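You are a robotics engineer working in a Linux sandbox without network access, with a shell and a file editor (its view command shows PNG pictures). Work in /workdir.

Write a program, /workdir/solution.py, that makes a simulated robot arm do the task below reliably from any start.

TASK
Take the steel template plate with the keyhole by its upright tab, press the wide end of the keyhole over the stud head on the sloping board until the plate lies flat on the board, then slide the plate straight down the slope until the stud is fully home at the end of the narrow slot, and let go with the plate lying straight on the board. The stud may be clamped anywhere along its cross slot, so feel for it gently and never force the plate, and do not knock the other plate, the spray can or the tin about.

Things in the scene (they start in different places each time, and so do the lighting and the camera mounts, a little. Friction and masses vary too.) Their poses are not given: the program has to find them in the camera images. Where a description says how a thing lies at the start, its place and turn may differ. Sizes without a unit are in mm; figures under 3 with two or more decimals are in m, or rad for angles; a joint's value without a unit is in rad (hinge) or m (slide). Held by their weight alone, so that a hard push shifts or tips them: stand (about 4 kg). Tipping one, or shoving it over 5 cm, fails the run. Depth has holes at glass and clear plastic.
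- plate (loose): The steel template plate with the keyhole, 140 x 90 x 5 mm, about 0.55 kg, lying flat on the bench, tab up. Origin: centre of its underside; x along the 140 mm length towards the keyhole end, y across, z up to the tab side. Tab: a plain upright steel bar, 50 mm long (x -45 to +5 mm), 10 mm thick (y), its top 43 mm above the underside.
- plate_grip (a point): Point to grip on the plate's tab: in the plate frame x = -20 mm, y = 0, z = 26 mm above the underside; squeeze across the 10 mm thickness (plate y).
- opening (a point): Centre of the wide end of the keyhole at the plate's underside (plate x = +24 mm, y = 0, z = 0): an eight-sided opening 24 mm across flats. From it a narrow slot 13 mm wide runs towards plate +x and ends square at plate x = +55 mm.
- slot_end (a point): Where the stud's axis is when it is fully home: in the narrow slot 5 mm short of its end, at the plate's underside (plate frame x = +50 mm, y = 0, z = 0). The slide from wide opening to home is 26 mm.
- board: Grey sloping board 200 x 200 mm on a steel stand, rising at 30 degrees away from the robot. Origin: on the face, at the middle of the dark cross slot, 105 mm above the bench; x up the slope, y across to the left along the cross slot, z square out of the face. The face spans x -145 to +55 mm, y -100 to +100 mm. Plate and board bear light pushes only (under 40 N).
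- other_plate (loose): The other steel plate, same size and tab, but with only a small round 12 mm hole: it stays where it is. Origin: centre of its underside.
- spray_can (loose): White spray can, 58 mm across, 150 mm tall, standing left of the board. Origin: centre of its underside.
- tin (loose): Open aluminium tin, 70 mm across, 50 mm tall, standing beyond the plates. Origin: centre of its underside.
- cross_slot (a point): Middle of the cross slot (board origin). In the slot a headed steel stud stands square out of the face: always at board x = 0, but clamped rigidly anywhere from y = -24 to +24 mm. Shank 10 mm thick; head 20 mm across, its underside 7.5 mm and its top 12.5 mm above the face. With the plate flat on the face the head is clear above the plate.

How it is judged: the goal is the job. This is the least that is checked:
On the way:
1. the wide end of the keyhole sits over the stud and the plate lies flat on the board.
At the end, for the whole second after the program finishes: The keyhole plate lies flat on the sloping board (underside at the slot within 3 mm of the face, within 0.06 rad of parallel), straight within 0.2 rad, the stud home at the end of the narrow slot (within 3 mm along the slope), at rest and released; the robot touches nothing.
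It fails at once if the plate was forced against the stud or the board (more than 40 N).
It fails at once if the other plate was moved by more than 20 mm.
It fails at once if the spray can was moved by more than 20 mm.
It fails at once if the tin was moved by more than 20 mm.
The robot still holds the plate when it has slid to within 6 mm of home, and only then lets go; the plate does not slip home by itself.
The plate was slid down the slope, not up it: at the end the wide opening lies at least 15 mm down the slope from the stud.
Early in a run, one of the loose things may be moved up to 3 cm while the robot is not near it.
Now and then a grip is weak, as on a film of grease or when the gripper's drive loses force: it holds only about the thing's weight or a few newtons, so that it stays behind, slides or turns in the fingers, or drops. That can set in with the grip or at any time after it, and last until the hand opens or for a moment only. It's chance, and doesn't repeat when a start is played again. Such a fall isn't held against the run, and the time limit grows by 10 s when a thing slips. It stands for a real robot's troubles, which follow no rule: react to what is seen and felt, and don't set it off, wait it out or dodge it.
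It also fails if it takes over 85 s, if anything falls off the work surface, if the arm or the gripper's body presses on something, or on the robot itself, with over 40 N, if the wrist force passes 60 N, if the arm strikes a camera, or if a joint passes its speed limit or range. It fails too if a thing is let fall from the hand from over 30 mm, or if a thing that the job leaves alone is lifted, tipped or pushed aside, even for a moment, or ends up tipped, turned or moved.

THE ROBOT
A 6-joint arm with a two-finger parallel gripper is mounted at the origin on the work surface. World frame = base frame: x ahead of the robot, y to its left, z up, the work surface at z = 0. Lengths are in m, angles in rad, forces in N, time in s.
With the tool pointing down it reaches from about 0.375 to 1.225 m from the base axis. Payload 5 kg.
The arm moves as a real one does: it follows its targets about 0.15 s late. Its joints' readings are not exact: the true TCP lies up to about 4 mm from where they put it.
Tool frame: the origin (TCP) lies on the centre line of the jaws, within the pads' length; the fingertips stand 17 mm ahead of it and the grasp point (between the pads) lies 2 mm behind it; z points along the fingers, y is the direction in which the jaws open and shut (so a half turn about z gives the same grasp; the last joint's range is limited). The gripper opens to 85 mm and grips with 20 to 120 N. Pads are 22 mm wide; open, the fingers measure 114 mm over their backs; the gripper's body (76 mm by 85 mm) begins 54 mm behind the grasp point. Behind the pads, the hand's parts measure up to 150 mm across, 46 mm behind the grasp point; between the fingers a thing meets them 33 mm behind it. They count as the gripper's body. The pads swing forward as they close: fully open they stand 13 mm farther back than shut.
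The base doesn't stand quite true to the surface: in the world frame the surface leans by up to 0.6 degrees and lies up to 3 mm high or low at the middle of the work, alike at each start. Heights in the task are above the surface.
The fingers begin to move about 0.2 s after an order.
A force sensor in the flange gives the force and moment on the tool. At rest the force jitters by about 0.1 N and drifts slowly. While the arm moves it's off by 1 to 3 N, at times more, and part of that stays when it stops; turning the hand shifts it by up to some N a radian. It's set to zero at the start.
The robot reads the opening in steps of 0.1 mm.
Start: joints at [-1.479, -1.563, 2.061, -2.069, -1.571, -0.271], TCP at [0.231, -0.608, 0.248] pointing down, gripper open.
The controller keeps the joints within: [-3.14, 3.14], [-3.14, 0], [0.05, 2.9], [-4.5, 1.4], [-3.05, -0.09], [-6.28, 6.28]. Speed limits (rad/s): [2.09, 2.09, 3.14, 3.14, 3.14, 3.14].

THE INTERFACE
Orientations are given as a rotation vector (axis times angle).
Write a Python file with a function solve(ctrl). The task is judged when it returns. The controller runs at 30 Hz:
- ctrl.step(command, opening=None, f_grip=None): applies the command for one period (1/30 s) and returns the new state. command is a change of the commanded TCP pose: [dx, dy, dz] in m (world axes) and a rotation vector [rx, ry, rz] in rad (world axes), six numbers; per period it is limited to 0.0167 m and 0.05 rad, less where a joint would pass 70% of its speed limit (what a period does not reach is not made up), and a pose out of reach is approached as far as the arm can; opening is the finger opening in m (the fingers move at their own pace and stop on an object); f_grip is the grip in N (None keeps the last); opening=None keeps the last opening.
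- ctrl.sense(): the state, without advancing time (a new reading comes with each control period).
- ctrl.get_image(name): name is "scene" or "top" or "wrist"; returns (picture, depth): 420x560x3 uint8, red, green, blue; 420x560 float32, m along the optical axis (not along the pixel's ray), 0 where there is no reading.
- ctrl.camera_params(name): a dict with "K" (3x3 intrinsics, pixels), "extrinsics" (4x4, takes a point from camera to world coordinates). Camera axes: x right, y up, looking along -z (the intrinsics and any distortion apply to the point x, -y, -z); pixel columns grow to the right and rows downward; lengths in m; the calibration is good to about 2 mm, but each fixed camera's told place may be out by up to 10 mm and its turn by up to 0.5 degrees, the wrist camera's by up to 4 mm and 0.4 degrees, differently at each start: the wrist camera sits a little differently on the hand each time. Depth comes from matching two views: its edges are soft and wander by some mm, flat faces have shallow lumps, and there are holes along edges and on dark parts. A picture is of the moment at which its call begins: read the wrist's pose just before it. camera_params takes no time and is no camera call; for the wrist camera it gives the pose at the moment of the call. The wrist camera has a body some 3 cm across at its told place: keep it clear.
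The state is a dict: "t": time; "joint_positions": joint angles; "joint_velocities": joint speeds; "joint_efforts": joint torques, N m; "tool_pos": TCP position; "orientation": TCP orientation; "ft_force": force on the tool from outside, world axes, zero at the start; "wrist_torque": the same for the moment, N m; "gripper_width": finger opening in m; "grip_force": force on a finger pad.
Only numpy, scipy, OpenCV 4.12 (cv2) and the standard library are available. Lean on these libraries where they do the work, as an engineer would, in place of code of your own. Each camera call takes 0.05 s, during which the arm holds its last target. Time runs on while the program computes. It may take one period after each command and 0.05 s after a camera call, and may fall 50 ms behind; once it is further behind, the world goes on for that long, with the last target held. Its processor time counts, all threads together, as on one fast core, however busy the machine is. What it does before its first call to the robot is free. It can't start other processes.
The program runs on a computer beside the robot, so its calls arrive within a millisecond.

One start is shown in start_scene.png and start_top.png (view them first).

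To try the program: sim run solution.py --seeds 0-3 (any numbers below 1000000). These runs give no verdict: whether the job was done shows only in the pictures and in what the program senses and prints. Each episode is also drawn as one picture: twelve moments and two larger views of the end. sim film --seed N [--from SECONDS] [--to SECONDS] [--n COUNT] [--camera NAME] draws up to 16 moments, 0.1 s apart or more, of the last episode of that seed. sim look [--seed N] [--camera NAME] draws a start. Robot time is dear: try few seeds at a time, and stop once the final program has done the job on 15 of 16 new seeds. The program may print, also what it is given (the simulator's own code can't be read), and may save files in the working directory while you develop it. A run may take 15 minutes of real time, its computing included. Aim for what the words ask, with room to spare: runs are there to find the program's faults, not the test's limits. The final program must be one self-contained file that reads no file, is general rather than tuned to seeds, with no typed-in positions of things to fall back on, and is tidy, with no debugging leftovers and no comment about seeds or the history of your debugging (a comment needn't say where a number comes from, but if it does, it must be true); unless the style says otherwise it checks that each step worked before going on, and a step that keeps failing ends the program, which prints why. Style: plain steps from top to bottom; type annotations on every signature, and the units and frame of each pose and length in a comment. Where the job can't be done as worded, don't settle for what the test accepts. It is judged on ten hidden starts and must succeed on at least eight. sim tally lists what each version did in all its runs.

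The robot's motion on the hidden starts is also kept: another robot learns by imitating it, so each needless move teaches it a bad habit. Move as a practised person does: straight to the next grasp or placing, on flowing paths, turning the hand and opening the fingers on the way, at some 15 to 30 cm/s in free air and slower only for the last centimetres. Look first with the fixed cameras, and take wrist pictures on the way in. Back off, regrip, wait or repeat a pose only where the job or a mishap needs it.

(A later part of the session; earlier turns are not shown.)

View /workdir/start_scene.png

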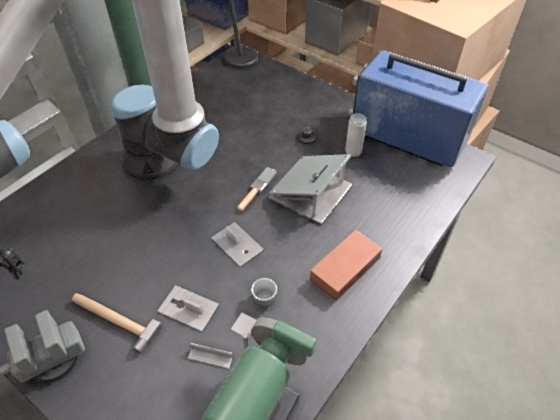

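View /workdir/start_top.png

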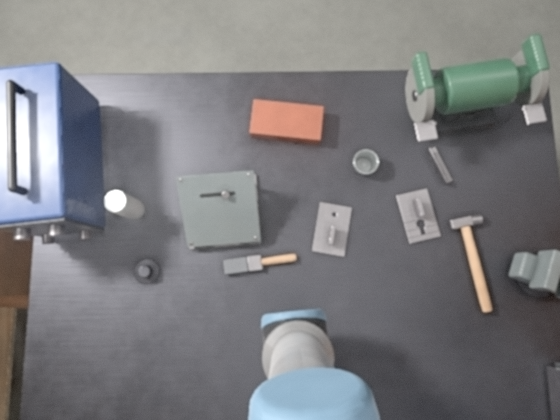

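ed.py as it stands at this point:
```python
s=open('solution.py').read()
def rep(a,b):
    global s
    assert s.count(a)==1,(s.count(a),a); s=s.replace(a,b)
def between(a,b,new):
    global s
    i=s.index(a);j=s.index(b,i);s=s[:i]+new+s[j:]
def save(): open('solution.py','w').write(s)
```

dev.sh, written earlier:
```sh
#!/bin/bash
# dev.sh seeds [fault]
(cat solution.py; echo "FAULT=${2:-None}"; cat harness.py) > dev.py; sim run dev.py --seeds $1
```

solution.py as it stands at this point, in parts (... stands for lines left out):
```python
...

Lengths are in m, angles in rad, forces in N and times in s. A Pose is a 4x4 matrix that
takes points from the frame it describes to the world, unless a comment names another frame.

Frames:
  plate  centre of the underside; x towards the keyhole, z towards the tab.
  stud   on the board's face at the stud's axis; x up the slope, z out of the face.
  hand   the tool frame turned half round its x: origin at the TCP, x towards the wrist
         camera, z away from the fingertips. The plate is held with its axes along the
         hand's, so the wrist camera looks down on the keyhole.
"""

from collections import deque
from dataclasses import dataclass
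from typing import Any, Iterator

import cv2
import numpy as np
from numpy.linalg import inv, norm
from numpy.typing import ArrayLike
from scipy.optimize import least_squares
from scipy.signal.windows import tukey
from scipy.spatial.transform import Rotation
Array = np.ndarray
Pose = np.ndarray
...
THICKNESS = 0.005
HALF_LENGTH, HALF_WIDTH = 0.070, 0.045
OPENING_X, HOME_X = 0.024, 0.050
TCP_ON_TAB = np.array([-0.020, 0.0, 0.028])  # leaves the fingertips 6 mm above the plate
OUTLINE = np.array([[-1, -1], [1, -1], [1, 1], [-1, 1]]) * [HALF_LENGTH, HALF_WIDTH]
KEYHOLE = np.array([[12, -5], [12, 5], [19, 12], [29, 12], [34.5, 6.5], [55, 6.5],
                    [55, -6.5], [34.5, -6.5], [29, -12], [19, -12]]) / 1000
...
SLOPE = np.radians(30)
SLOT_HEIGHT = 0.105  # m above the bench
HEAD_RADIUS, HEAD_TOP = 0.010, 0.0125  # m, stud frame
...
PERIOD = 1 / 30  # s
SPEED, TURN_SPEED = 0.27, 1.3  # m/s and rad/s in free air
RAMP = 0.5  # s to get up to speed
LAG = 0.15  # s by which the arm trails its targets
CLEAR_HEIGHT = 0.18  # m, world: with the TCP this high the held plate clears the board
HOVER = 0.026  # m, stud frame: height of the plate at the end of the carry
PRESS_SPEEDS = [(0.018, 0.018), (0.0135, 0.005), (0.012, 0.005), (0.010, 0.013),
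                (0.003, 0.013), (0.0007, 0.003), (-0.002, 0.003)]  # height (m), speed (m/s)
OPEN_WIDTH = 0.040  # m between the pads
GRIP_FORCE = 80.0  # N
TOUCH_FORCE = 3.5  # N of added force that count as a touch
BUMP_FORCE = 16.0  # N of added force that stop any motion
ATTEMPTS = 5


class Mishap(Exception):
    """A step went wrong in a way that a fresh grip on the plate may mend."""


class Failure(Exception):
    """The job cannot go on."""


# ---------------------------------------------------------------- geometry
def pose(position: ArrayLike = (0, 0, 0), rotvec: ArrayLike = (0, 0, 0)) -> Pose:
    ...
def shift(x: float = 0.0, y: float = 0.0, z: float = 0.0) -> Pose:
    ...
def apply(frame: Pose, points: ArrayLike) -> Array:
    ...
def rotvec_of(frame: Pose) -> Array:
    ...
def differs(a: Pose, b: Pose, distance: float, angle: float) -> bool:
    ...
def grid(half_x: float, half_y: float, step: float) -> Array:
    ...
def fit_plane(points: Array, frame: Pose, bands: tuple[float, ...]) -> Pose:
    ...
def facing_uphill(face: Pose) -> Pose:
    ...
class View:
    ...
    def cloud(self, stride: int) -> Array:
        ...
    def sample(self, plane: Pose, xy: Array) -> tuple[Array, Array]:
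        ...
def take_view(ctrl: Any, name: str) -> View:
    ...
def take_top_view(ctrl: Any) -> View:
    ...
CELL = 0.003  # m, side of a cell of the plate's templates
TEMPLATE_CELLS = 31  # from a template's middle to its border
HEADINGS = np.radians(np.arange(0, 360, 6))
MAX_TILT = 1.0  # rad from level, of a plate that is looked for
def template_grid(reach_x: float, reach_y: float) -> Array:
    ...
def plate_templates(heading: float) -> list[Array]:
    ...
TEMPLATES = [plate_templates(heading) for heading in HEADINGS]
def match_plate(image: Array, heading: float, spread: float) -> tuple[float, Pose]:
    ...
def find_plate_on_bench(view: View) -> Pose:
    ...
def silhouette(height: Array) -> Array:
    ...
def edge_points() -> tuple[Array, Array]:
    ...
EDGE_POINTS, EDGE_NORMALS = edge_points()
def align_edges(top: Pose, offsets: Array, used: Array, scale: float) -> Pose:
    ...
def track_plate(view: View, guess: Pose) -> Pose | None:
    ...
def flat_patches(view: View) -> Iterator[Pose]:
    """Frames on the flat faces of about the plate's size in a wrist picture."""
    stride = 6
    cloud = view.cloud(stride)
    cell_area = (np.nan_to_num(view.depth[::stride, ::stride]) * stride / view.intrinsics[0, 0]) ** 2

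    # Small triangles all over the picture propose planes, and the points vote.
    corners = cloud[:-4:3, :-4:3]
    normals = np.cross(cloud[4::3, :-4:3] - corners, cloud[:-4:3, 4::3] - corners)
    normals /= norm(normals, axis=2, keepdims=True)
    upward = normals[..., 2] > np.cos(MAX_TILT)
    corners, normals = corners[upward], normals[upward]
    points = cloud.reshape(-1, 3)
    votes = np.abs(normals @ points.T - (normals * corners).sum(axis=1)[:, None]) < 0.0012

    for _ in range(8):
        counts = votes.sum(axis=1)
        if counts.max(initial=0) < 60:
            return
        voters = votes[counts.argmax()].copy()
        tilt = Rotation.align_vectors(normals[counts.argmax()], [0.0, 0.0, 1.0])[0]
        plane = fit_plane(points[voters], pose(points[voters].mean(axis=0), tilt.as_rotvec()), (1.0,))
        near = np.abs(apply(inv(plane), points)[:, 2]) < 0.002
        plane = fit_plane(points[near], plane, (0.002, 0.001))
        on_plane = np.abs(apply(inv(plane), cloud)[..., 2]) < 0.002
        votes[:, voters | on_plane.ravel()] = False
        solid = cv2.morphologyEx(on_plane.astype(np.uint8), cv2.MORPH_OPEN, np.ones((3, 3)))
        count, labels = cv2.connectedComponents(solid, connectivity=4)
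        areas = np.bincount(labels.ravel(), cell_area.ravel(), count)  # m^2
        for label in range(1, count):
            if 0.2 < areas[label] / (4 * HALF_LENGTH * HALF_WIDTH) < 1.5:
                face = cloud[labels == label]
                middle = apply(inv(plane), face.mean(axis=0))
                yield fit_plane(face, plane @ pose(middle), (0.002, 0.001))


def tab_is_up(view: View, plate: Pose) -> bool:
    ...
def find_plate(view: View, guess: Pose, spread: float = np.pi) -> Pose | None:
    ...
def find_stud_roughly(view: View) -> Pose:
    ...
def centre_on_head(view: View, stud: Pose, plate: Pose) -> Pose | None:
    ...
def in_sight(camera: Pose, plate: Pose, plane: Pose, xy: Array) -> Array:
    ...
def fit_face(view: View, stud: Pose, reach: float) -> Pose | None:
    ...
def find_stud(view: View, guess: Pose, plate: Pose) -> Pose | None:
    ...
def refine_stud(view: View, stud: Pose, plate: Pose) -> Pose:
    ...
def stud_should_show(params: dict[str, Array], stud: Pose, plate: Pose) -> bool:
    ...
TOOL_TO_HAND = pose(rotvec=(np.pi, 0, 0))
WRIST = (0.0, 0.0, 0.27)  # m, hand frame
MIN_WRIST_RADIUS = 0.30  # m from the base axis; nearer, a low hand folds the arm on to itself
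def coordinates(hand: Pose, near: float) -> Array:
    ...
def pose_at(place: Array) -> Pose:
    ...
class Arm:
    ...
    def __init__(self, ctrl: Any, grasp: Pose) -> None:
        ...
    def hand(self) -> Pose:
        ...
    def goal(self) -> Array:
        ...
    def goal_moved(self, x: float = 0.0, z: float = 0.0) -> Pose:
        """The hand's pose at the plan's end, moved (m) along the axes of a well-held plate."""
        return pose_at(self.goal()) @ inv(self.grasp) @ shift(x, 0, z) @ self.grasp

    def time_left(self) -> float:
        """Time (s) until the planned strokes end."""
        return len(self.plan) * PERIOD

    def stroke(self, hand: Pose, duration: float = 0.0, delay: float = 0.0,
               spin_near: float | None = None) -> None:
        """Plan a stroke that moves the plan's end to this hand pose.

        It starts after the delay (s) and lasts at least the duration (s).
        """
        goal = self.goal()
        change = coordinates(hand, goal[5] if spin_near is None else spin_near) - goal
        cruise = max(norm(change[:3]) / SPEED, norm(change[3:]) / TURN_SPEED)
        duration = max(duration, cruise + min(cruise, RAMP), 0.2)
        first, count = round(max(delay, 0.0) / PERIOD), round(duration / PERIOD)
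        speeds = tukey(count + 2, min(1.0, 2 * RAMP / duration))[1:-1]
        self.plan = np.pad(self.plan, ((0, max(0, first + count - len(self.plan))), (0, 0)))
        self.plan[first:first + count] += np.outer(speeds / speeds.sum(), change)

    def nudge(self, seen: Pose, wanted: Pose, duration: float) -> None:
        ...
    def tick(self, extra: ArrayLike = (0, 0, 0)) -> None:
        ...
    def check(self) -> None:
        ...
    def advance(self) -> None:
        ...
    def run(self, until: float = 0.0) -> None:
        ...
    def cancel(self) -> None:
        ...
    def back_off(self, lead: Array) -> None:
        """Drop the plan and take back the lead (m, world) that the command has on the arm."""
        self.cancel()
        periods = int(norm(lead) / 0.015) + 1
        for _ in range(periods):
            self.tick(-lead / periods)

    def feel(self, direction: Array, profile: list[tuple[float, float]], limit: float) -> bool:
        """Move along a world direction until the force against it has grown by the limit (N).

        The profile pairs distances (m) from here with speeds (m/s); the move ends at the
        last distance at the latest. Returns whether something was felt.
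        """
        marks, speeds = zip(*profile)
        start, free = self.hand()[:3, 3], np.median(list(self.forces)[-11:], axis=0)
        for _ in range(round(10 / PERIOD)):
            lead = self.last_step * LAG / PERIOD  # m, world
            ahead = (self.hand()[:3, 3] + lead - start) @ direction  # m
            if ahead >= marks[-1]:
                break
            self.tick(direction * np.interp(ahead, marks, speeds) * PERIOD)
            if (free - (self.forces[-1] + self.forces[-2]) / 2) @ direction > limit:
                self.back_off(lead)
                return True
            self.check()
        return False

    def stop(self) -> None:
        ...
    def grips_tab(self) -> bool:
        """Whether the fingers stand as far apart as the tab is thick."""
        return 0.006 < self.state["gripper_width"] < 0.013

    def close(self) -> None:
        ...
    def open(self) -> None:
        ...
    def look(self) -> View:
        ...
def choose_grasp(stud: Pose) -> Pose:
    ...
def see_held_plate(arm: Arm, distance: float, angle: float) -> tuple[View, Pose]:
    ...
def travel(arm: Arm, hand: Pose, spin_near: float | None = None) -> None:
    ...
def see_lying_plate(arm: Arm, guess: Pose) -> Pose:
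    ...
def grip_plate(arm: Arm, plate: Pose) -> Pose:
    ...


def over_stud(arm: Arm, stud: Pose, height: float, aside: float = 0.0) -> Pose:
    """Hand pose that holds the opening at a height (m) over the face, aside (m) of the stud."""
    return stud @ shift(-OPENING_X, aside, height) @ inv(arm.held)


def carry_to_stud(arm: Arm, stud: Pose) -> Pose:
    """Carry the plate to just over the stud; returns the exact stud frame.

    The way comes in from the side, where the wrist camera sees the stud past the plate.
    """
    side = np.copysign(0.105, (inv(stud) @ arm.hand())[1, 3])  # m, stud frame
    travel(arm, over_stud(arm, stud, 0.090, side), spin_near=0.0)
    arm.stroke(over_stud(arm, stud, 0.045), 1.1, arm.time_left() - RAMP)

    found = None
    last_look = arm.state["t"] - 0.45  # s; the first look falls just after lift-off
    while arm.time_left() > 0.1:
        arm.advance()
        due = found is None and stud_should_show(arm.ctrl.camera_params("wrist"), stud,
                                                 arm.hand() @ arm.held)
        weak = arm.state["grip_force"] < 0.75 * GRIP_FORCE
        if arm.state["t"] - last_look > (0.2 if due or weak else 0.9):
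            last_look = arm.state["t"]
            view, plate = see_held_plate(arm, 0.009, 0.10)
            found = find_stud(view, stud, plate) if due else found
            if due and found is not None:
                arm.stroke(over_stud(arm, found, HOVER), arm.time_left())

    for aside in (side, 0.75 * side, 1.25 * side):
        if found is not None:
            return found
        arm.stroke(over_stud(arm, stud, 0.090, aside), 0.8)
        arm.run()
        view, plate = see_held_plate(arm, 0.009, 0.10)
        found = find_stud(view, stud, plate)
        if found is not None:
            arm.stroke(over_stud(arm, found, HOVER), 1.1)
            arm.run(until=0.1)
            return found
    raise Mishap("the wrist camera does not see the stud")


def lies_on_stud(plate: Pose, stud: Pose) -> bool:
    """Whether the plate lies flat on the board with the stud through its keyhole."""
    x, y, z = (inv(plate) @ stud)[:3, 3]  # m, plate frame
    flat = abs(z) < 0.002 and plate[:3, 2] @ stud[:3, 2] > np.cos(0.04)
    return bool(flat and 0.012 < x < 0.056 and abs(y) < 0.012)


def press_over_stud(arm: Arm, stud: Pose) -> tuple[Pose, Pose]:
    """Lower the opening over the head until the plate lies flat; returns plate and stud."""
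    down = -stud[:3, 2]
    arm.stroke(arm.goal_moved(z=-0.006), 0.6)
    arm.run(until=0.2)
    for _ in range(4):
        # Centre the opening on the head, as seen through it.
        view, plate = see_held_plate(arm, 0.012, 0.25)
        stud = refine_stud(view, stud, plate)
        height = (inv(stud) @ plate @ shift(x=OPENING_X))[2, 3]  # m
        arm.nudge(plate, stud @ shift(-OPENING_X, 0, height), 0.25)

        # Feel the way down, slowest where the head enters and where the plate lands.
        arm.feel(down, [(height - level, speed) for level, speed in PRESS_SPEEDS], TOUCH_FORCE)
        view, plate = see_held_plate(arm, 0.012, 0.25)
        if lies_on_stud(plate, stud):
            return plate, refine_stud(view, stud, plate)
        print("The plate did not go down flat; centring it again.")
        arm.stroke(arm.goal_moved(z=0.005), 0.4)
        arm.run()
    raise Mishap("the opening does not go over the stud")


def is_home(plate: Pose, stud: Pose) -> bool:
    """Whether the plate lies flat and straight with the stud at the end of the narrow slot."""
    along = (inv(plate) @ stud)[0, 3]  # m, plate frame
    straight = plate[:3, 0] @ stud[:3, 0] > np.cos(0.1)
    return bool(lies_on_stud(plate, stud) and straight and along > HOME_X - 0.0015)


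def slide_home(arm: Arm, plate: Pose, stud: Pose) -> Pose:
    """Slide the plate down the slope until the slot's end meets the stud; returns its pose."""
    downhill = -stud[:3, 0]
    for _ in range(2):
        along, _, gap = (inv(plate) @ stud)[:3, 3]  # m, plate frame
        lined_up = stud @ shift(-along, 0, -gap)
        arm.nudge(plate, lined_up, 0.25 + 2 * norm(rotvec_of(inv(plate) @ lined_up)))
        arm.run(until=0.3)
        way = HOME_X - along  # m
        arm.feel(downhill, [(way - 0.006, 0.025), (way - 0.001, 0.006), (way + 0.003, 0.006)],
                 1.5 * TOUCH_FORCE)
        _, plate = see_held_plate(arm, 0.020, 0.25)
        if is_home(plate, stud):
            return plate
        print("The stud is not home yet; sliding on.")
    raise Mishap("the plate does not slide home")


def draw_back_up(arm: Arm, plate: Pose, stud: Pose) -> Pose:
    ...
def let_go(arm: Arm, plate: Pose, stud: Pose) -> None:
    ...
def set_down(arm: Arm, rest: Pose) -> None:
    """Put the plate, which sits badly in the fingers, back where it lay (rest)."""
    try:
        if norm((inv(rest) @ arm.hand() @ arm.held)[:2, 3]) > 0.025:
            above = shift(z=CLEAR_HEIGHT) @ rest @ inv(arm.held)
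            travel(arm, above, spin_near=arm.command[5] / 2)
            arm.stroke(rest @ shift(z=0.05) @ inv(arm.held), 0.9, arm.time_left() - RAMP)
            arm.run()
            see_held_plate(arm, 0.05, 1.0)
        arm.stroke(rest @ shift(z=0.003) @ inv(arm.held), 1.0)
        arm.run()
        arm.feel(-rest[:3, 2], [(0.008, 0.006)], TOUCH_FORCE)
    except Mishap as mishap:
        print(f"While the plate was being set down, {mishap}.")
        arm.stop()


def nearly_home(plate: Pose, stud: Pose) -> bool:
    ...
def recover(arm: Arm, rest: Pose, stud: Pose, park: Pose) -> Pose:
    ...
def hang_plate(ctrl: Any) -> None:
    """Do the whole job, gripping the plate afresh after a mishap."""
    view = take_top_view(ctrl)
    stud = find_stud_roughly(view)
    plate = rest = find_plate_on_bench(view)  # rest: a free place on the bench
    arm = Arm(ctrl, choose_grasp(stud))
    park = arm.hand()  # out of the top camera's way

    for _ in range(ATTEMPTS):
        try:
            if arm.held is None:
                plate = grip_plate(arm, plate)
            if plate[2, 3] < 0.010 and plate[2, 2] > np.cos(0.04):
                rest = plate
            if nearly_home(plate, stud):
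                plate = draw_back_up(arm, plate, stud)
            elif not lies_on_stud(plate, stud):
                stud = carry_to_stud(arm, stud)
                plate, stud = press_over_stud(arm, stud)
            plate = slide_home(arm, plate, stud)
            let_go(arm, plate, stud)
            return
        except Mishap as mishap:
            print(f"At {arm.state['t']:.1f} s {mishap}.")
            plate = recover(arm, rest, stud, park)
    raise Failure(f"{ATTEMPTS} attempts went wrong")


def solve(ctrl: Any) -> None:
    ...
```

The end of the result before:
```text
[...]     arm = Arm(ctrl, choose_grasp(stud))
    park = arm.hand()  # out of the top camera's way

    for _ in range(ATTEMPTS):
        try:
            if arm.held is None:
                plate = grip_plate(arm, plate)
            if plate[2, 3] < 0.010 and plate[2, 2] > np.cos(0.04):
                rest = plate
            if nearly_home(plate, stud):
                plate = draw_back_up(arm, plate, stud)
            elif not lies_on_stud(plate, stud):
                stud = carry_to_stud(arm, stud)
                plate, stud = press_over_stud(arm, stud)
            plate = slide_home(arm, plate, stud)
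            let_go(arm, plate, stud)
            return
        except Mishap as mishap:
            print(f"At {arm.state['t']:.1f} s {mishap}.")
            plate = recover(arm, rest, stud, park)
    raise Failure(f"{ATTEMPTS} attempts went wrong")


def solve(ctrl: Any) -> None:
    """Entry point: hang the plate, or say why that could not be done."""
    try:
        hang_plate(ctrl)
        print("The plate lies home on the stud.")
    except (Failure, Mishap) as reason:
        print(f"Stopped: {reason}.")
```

```bash
cd /workdir; python3 - <<'E'
import ed
from ed import *
rep('''        """Whether the fingers stand as far apart as the tab is thick."""
        return 0.006 <''','''        """Whether the fingers are shut on the tab; they close further when it is at their tips."""
        return 0.003 <''')
rep("limit: float) -> bool:","limit: float) -> None:")
rep("last distance at the latest. Returns whether something was felt.","last distance at the latest.")
rep('''                self.back_off(lead)
                return True
            self.check()
        return False
''','''                self.back_off(lead)
                break
            self.check()
''')
rep("hand: Pose, duration: float = 0.0, delay","hand: Pose, duration: float, delay")
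rep("cruise + min(cruise, RAMP), 0.2)","cruise + min(cruise, RAMP), 0.2)  # s")
rep("norm(change[3:]) / TURN_SPEED)\n","norm(change[3:]) / TURN_SPEED)  # s\n")
between("    for aside in (side,","def lies_on_stud",'''    return look_for_stud(arm, stud, side) if found is None else found


''')
rep("HOVER), arm.time_left())\n\n    return","HOVER), arm.time_left())\n    return")
rep('''def carry_to_stud''','''def look_for_stud(arm: Arm, stud: Pose, side: float) -> Pose:
    """Go back to the side (m, stud frame) of a stud missed on the way in, and then over it."""
    for aside in (side, 0.75 * side, 1.25 * side):
        arm.stroke(over_stud(arm, stud, 0.090, aside), 0.8)
        arm.run()
        view, plate = see_held_plate(arm, *CARRY_SLIP)
        found = find_stud(view, stud, plate)
        if found is not None:
            arm.stroke(over_stud(arm, found, HOVER), 1.1)
            arm.run(until=0.1)
            return found
    raise Mishap("the wrist camera does not see the stud")


def carry_to_stud''')
ed.s=ed.s.replace("see_held_plate(arm, 0.009, 0.10)","see_held_plate(arm, *CARRY_SLIP)").replace("see_held_plate(arm, 0.012, 0.25)","see_held_plate(arm, *PRESS_SLIP)")
rep("see_held_plate(arm, 0.020, 0.25)","see_held_plate(arm, *SLIDE_SLIP)")
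rep("see_held_plate(arm, 0.05, 1.0)","see_held_plate(arm, *SET_DOWN_SLIP)")
rep("ATTEMPTS = 5\n",'''ATTEMPTS = 5

# How far the plate may have moved in the fingers before it needs a fresh grip (m, rad).
CARRY_SLIP, PRESS_SLIP, SLIDE_SLIP = (0.009, 0.10), (0.012, 0.25), (0.020, 0.25)
SET_DOWN_SLIP = (0.050, 1.0)
''')
rep("    cell_area = (np.nan_to_num(view.depth[::stride, ::stride]) * stride / view.intrinsics[0, 0]) ** 2\n",
    "    cell_side = np.nan_to_num(view.depth[::stride, ::stride]) * stride / view.intrinsics[0, 0]  # m\n")
rep("cell_area.ravel(), count)","cell_side.ravel() ** 2, count)")
rep('''        plane = fit_plane(points[voters], pose(points[voters].mean(axis=0), tilt.as_rotvec()), (1.0,))
''','''        plane = pose(points[voters].mean(axis=0), tilt.as_rotvec())
        plane = fit_plane(points[voters], plane, (1.0,))
''')
rep('''  hand   the tool''','''  hand   the tool''')
rep('''         hand's, so the wrist camera looks down on the keyhole.
''','''         hand's, so the wrist camera looks down on the keyhole.

The steps are in hang_plate, at the end: find the plate and the stud from above, grip the tab,
carry the plate to the stud, press it over the head, slide it home, let go.
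''')
rep('''    """Do the whole job, gripping the plate afresh after a mishap."""
''','''    """Do the whole job, gripping the plate afresh after a mishap. All poses are in the world."""
''')
save()
E
awk 'length>100{print FILENAME": "FNR}' solution.py
cat >> harness.py <<'E'
if FAULT=='bias':
    _rs=refine_stud;_k=[0]
    def refine_stud(v,s,p):
        _k[0]+=1;r=_rs(v,s,p);return r@shift(-.001,.0033) if _k[0]==1 else r
    FAULT=None
if FAULT=='miss':
    _fs=find_stud;_lf=look_for_stud;_on=[0]
    def find_stud(*a): return _fs(*a) if _on[0] else None
    def look_for_stud(*a): _on[0]=1;return _lf(*a)
    FAULT=None
E
./dev.sh 23,28 "'bias'" | grep -v drawn; ./dev.sh 24 "'miss'" | grep -v drawn
python3 - <<'E'
import glob,os,pickle,numpy as np
for f in sorted(glob.glob('/workdir/data/r_*.pkl'),key=os.path.getmtime)[-3:]:
    log,_=pickle.load(open(f,'rb'))
    for ph in('press_over_stud','slide_home'):
        F=np.array([s['ft_force'] for p,_,s in log if p==ph]);print(f[-10:],ph,np.linalg.norm(F-np.median(F,0),axis=1).max().round(1))
E
```

```text
seed 23: ran (19.83 s, 0.28 s of it while the program computed)
  peaks (forces smoothed over 0.04 s; joint_speed as a share of its limit): {'wrist_N': 11.76, 'joint_speed': 0.49}
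  printed:
      grip_plate 4.9 
    At 5.3 s the plate slipped in the fingers.
      recover 6.0 [ 534.4 -239.7    4.    -0.5   -0.6  140.5]
      grip_plate 7.6 
      carry_to_stud 11.4 
    The plate did not go down flat; centring it again.
      press_over_stud 15.5 ('seated', array([24.1, -0.2,  0.1, -0. , -0.1, -0. ]), 'vs side', array([-0.2,  0.5]))
      slide_home 17.3 [51.3  0.  -0.3  0.   0.2  0. ]
      final [51.   0.1  0.2  0.  -0.1  0.1]
      let_go 18.5 
    The plate lies home on the stud.
      log 354504
seed 28: ran (16.57 s, 0.18 s of it while the program computed)
  peaks (forces smoothed over 0.04 s; joint_speed as a share of its limit): {'wrist_N': 10.18, 'joint_speed': 0.35}
  printed:
      grip_plate 4.9 
      carry_to_stud 8.3 
    The plate did not go down flat; centring it again.
      press_over_stud 12.4 ('seated', array([24.2, -0.2,  0.1,  0. , -0.1,  0. ]), 'vs side', array([-0. ,  1.1]))
      slide_home 14.1 [50.8 -0.1 -0.3 -0.   0.  -0. ]
      final [50.2 -0.1  0.   0.1 -0.1 -0.1]
      let_go 15.2 
    The plate lies home on the stud.
      log 361966
2 run
seed 24: ran (16.32 s, 0.17 s of it while the program computed)
  peaks (forces smoothed over 0.04 s; joint_speed as a share of its limit): {'wrist_N': 10.94, 'joint_speed': 0.32}
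  printed:
      grip_plate 4.1 
      carry_to_stud 9.3 
      press_over_stud 12.0 ('seated', array([24. , -0.1,  0. , -0. , -0. , -0. ]), 'vs side', array([ 0.2, -0. ]))
      slide_home 13.8 [51.3  0.  -0.3 -0.   0.1  0. ]
      final [50.8 -0.2 -0.   0.   0.   0. ]
      let_go 15.0 
    The plate lies home on the stud.
      log 352558
1 run
361966.pkl press_over_stud 14.9
361966.pkl slide_home 4.6
354504.pkl press_over_stud 19.0
354504.pkl slide_home 7.2
352558.pkl press_over_stud 14.9
352558.pkl slide_home 7.0
```

```bash
cd /workdir; sim run solution.py --seeds 100-107; sim run solution.py --seeds 108-115
```

```text
seed 100: ran (13.97 s, 0.24 s of it while the program computed)
  peaks (forces smoothed over 0.04 s; joint_speed as a share of its limit): {'wrist_N': 12.59, 'joint_speed': 0.42}
  printed:
    The plate lies home on the stud.
seed 101: ran (15.7 s, 0.2 s of it while the program computed)
  peaks (forces smoothed over 0.04 s; joint_speed as a share of its limit): {'wrist_N': 9.93, 'joint_speed': 0.56}
  printed:
    The plate lies home on the stud.
seed 102: ran (14.22 s, 0.17 s of it while the program computed)
  peaks (forces smoothed over 0.04 s; joint_speed as a share of its limit): {'wrist_N': 8.65, 'joint_speed': 0.37}
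  printed:
    The plate lies home on the stud.
seed 103: ran (14.79 s, 0.19 s of it while the program computed)
  peaks (forces smoothed over 0.04 s; joint_speed as a share of its limit): {'wrist_N': 9.28, 'joint_speed': 0.5}
  printed:
    The plate lies home on the stud.
seed 104: ran (15.27 s, 0.15 s of it while the program computed)
  peaks (forces smoothed over 0.04 s; joint_speed as a share of its limit): {'wrist_N': 10.04, 'joint_speed': 0.5}
  printed:
    The plate lies home on the stud.
seed 105: ran (14.06 s, 0.16 s of it while the program computed)
  peaks (forces smoothed over 0.04 s; joint_speed as a share of its limit): {'wrist_N': 10.74, 'joint_speed': 0.42}
  printed:
    The plate lies home on the stud.
seed 106: ran (15.4 s, 0.17 s of it while the program computed)
  peaks (forces smoothed over 0.04 s; joint_speed as a share of its limit): {'wrist_N': 10.0, 'joint_speed': 0.5}
  printed:
    The plate lies home on the stud.
seed 107: ran (14.09 s, 0.17 s of it while the program computed)
  peaks (forces smoothed over 0.04 s; joint_speed as a share of its limit): {'wrist_N': 13.4, 'joint_speed': 0.4}
  printed:
    The plate lies home on the stud.
seed 100 drawn, picture: /workdir/pics/film_101_100.png
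seed 101 drawn, picture: /workdir/pics/film_101_101.png
seed 102 drawn, picture: /workdir/pics/film_101_102.png
seed 103 drawn, picture: /workdir/pics/film_101_103.png
seed 104 drawn, picture: /workdir/pics/film_101_104.png
seed 105 drawn, picture: /workdir/pics/film_101_105.png
seed 106 drawn, picture: /workdir/pics/film_101_106.png
seed 107 drawn, picture: /workdir/pics/film_101_107.png
8 run
seed 108: ran (13.97 s, 0.21 s of it while the program computed)
  peaks (forces smoothed over 0.04 s; joint_speed as a share of its limit): {'wrist_N': 12.25, 'joint_speed': 0.36}
  printed:
    The plate lies home on the stud.
seed 109: ran (13.99 s, 0.17 s of it while the program computed)
  peaks (forces smoothed over 0.04 s; joint_speed as a share of its limit): {'wrist_N': 8.67, 'joint_speed': 0.56}
  printed:
    The plate lies home on the stud.
seed 110: ran (16.16 s, 0.21 s of it while the program computed)
  peaks (forces smoothed over 0.04 s; joint_speed as a share of its limit): {'wrist_N': 12.41, 'joint_speed': 0.48}
  printed:
    The plate lies home on the stud.
seed 111: ran (13.91 s, 0.19 s of it while the program computed)
  peaks (forces smoothed over 0.04 s; joint_speed as a share of its limit): {'wrist_N': 10.27, 'joint_speed': 0.38}
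  printed:
    The plate lies home on the stud.
seed 112: ran (13.87 s, 0.17 s of it while the program computed)
  peaks (forces smoothed over 0.04 s; joint_speed as a share of its limit): {'wrist_N': 8.93, 'joint_speed': 0.37}
  printed:
    The plate lies home on the stud.
seed 113: ran (14.87 s, 0.16 s of it while the program computed)
  peaks (forces smoothed over 0.04 s; joint_speed as a share of its limit): {'wrist_N': 9.12, 'joint_speed': 0.4}
  printed:
    The plate lies home on the stud.
seed 114: ran (14.08 s, 0.17 s of it while the program computed)
  peaks (forces smoothed over 0.04 s; joint_speed as a share of its limit): {'wrist_N': 12.28, 'joint_speed': 0.48}
  printed:
    The plate lies home on the stud.
seed 115: ran (13.86 s, 0.16 s of it while the program computed)
  peaks (forces smoothed over 0.04 s; joint_speed as a share of its limit): {'wrist_N': 11.21, 'joint_speed': 0.34}
  printed:
    The plate lies home on the stud.
seed 108 drawn, picture: /workdir/pics/film_109_108.png
seed 109 drawn, picture: /workdir/pics/film_109_109.png
seed 110 drawn, picture: /workdir/pics/film_109_110.png
seed 111 drawn, picture: /workdir/pics/film_109_111.png
seed 112 drawn, picture: /workdir/pics/film_109_112.png
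seed 113 drawn, picture: /workdir/pics/film_109_113.png
seed 114 drawn, picture: /workdir/pics/film_109_114.png
seed 115 drawn, picture: /workdir/pics/film_109_115.png
8 run
```

```bash
cd /workdir; python3 -c "
import cv2,glob,numpy as np
t=[cv2.resize(cv2.imread(f)[675:],(540,203)) for f in sorted(glob.glob('pics/film_10[19]_1??.png'))]
cv2.imwrite('a.png',np.vstack([np.hstack(t[i:i+4]) for i in range(0,16,4)]))"; sim tally | tail -8; sed -n 1,75p solution.py; python3 -m pyflakes solution.py 2>&1 | head -3
```

View /workdir/a.png

```text
version 12, dev.py: 2 runs, on seeds 13-14; peak wrist force 13 N, highest fall 0 mm, largest shift of a thing to be left alone 0 mm
version 13, pr2.py: 40 runs, on seeds 20-59; peak wrist force 0 N, highest fall 0 mm, largest shift of a thing to be left alone 0 mm
version 14, dev.py: 3 runs, on seeds 34,54,59; peak wrist force 12 N, highest fall 0 mm, largest shift of a thing to be left alone 0 mm
version 15, dev.py: 1 runs, on seeds 21; peak wrist force 10 N, highest fall 0 mm, largest shift of a thing to be left alone 0 mm
version 16, dev.py: 1 runs, on seeds 22; peak wrist force 10 N, highest fall 0 mm, largest shift of a thing to be left alone 0 mm
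version 17, dev.py: 2 runs, on seeds 23,28; peak wrist force 12 N, highest fall 0 mm, largest shift of a thing to be left alone 0 mm
version 18, dev.py: 1 runs, on seeds 24; peak wrist force 11 N, highest fall 0 mm, largest shift of a thing to be left alone 0 mm
version 19, solution.py as it stands: 16 runs, on seeds 100-115; peak wrist force 13 N, highest fall 0 mm, largest shift of a thing to be left alone 0 mm
"""Hang the keyhole plate on the stud of the sloping board.

Lengths are in m, angles in rad, forces in N and times in s. A Pose is a 4x4 matrix that
takes points from the frame it describes to the world, unless a comment names another frame.

Frames:
  plate  centre of the underside; x towards the keyhole, z towards the tab.
  stud   on the board's face at the stud's axis; x up the slope, z out of the face.
  hand   the tool frame turned half round its x: origin at the TCP, x towards the wrist
         camera, z away from the fingertips. The plate is held with its axes along the
         hand's, so the wrist camera looks down on the keyhole.

The steps are in hang_plate, at the end: find the plate and the stud from above, grip the tab,
carry the plate to the stud, press it over the head, slide it home, let go.
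"""

from collections import deque
from dataclasses import dataclass
from typing import Any, Iterator

import cv2
import numpy as np
from numpy.linalg import inv, norm
from numpy.typing import ArrayLike
from scipy.optimize import least_squares
from scipy.signal.windows import tukey
from scipy.spatial.transform import Rotation

Array = np.ndarray
Pose = np.ndarray

cv2.setNumThreads(1)

# The plate (m, plate frame).
THICKNESS = 0.005
HALF_LENGTH, HALF_WIDTH = 0.070, 0.045
OPENING_X, HOME_X = 0.024, 0.050
TCP_ON_TAB = np.array([-0.020, 0.0, 0.028])  # leaves the fingertips 6 mm above the plate
OUTLINE = np.array([[-1, -1], [1, -1], [1, 1], [-1, 1]]) * [HALF_LENGTH, HALF_WIDTH]
KEYHOLE = np.array([[12, -5], [12, 5], [19, 12], [29, 12], [34.5, 6.5], [55, 6.5],
                    [55, -6.5], [34.5, -6.5], [29, -12], [19, -12]]) / 1000

# The board and the stud.
SLOPE = np.radians(30)
SLOT_HEIGHT = 0.105  # m above the bench
HEAD_RADIUS, HEAD_TOP = 0.010, 0.0125  # m, stud frame

# The motion.
PERIOD = 1 / 30  # s
SPEED, TURN_SPEED = 0.27, 1.3  # m/s and rad/s in free air
RAMP = 0.5  # s to get up to speed
LAG = 0.15  # s by which the arm trails its targets
CLEAR_HEIGHT = 0.18  # m, world: with the TCP this high the held plate clears the board
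HOVER = 0.026  # m, stud frame: height of the plate at the end of the carry
PRESS_SPEEDS = [(0.018, 0.018), (0.0135, 0.005), (0.012, 0.005), (0.010, 0.013),
                (0.003, 0.013), (0.0007, 0.003), (-0.002, 0.003)]  # height (m), speed (m/s)
OPEN_WIDTH = 0.040  # m between the pads
GRIP_FORCE = 80.0  # N
TOUCH_FORCE = 3.5  # N of added force that count as a touch
BUMP_FORCE = 16.0  # N of added force that stop any motion
ATTEMPTS = 5

# How far the plate may have moved in the fingers before it needs a fresh grip (m, rad).
CARRY_SLIP, PRESS_SLIP, SLIDE_SLIP = (0.009, 0.10), (0.012, 0.25), (0.020, 0.25)
SET_DOWN_SLIP = (0.050, 1.0)


class Mishap(Exception):
    """A step went wrong in a way that a fresh grip on the plate may mend."""


class Failure(Exception):
    """The job cannot go on."""
```

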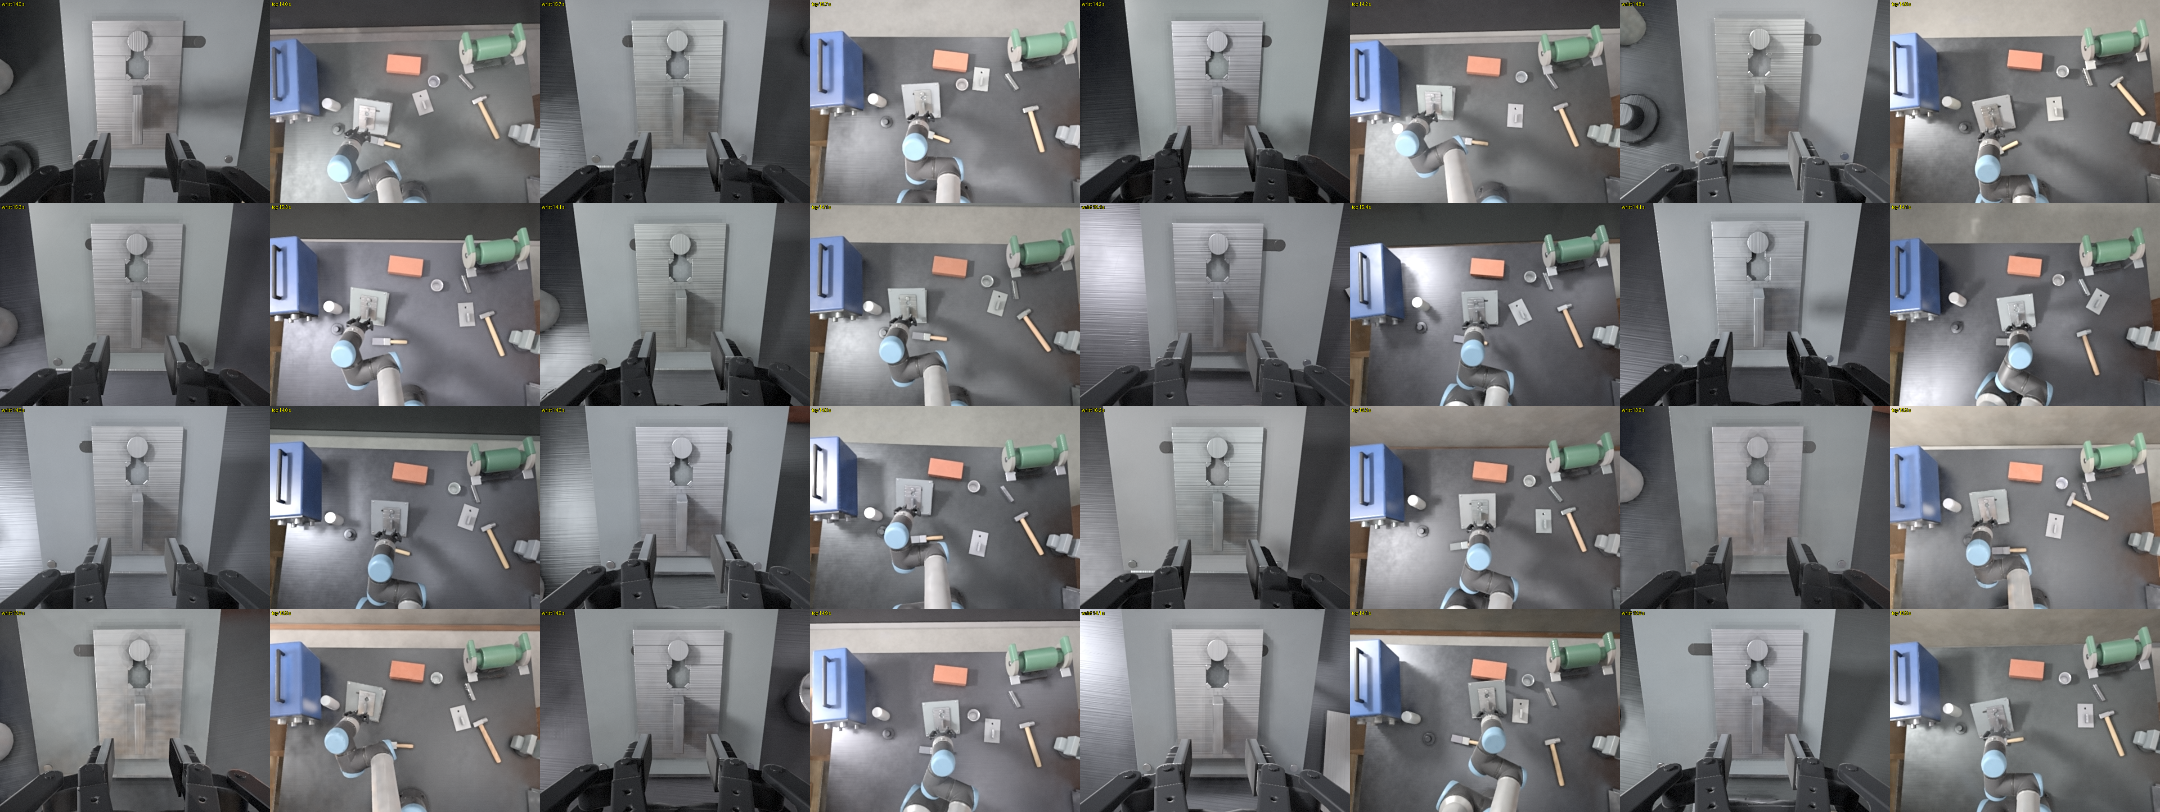

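```bash
cd /workdir; sim tally | sed -n 3,12p; rm -rf data __pycache__ t[0-9]*.py v.py lg.py lib.py ex*.py pr2*.py probe.py dev.py dev.sh harness.py ed.py a*.png b.png e?.png; ls
```

```text
version 9, dev.py: 2 runs, on seeds 8-9; peak wrist force 13 N, highest fall 75 mm, largest shift of a thing to be left alone 230 mm
version 10, dev.py: 1 runs, on seeds 10; peak wrist force 11 N, highest fall 5 mm, largest shift of a thing to be left alone 0 mm
version 11, dev.py: 1 runs, on seeds 11; peak wrist force 8 N, highest fall 14 mm, largest shift of a thing to be left alone 328 mm
version 12, dev.py: 2 runs, on seeds 13-14; peak wrist force 13 N, highest fall 0 mm, largest shift of a thing to be left alone 0 mm
version 13, pr2.py: 40 runs, on seeds 20-59; peak wrist force 0 N, highest fall 0 mm, largest shift of a thing to be left alone 0 mm
version 14, dev.py: 3 runs, on seeds 34,54,59; peak wrist force 12 N, highest fall 0 mm, largest shift of a thing to be left alone 0 mm
version 15, dev.py: 1 runs, on seeds 21; peak wrist force 10 N, highest fall 0 mm, largest shift of a thing to be left alone 0 mm
version 16, dev.py: 1 runs, on seeds 22; peak wrist force 10 N, highest fall 0 mm, largest shift of a thing to be left alone 0 mm
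version 17, dev.py: 2 runs, on seeds 23,28; peak wrist force 12 N, highest fall 0 mm, largest shift of a thing to be left alone 0 mm
version 18, dev.py: 1 runs, on seeds 24; peak wrist force 11 N, highest fall 0 mm, largest shift of a thing to be left alone 0 mm
pics
solution.py
start_scene.png
start_top.png
```

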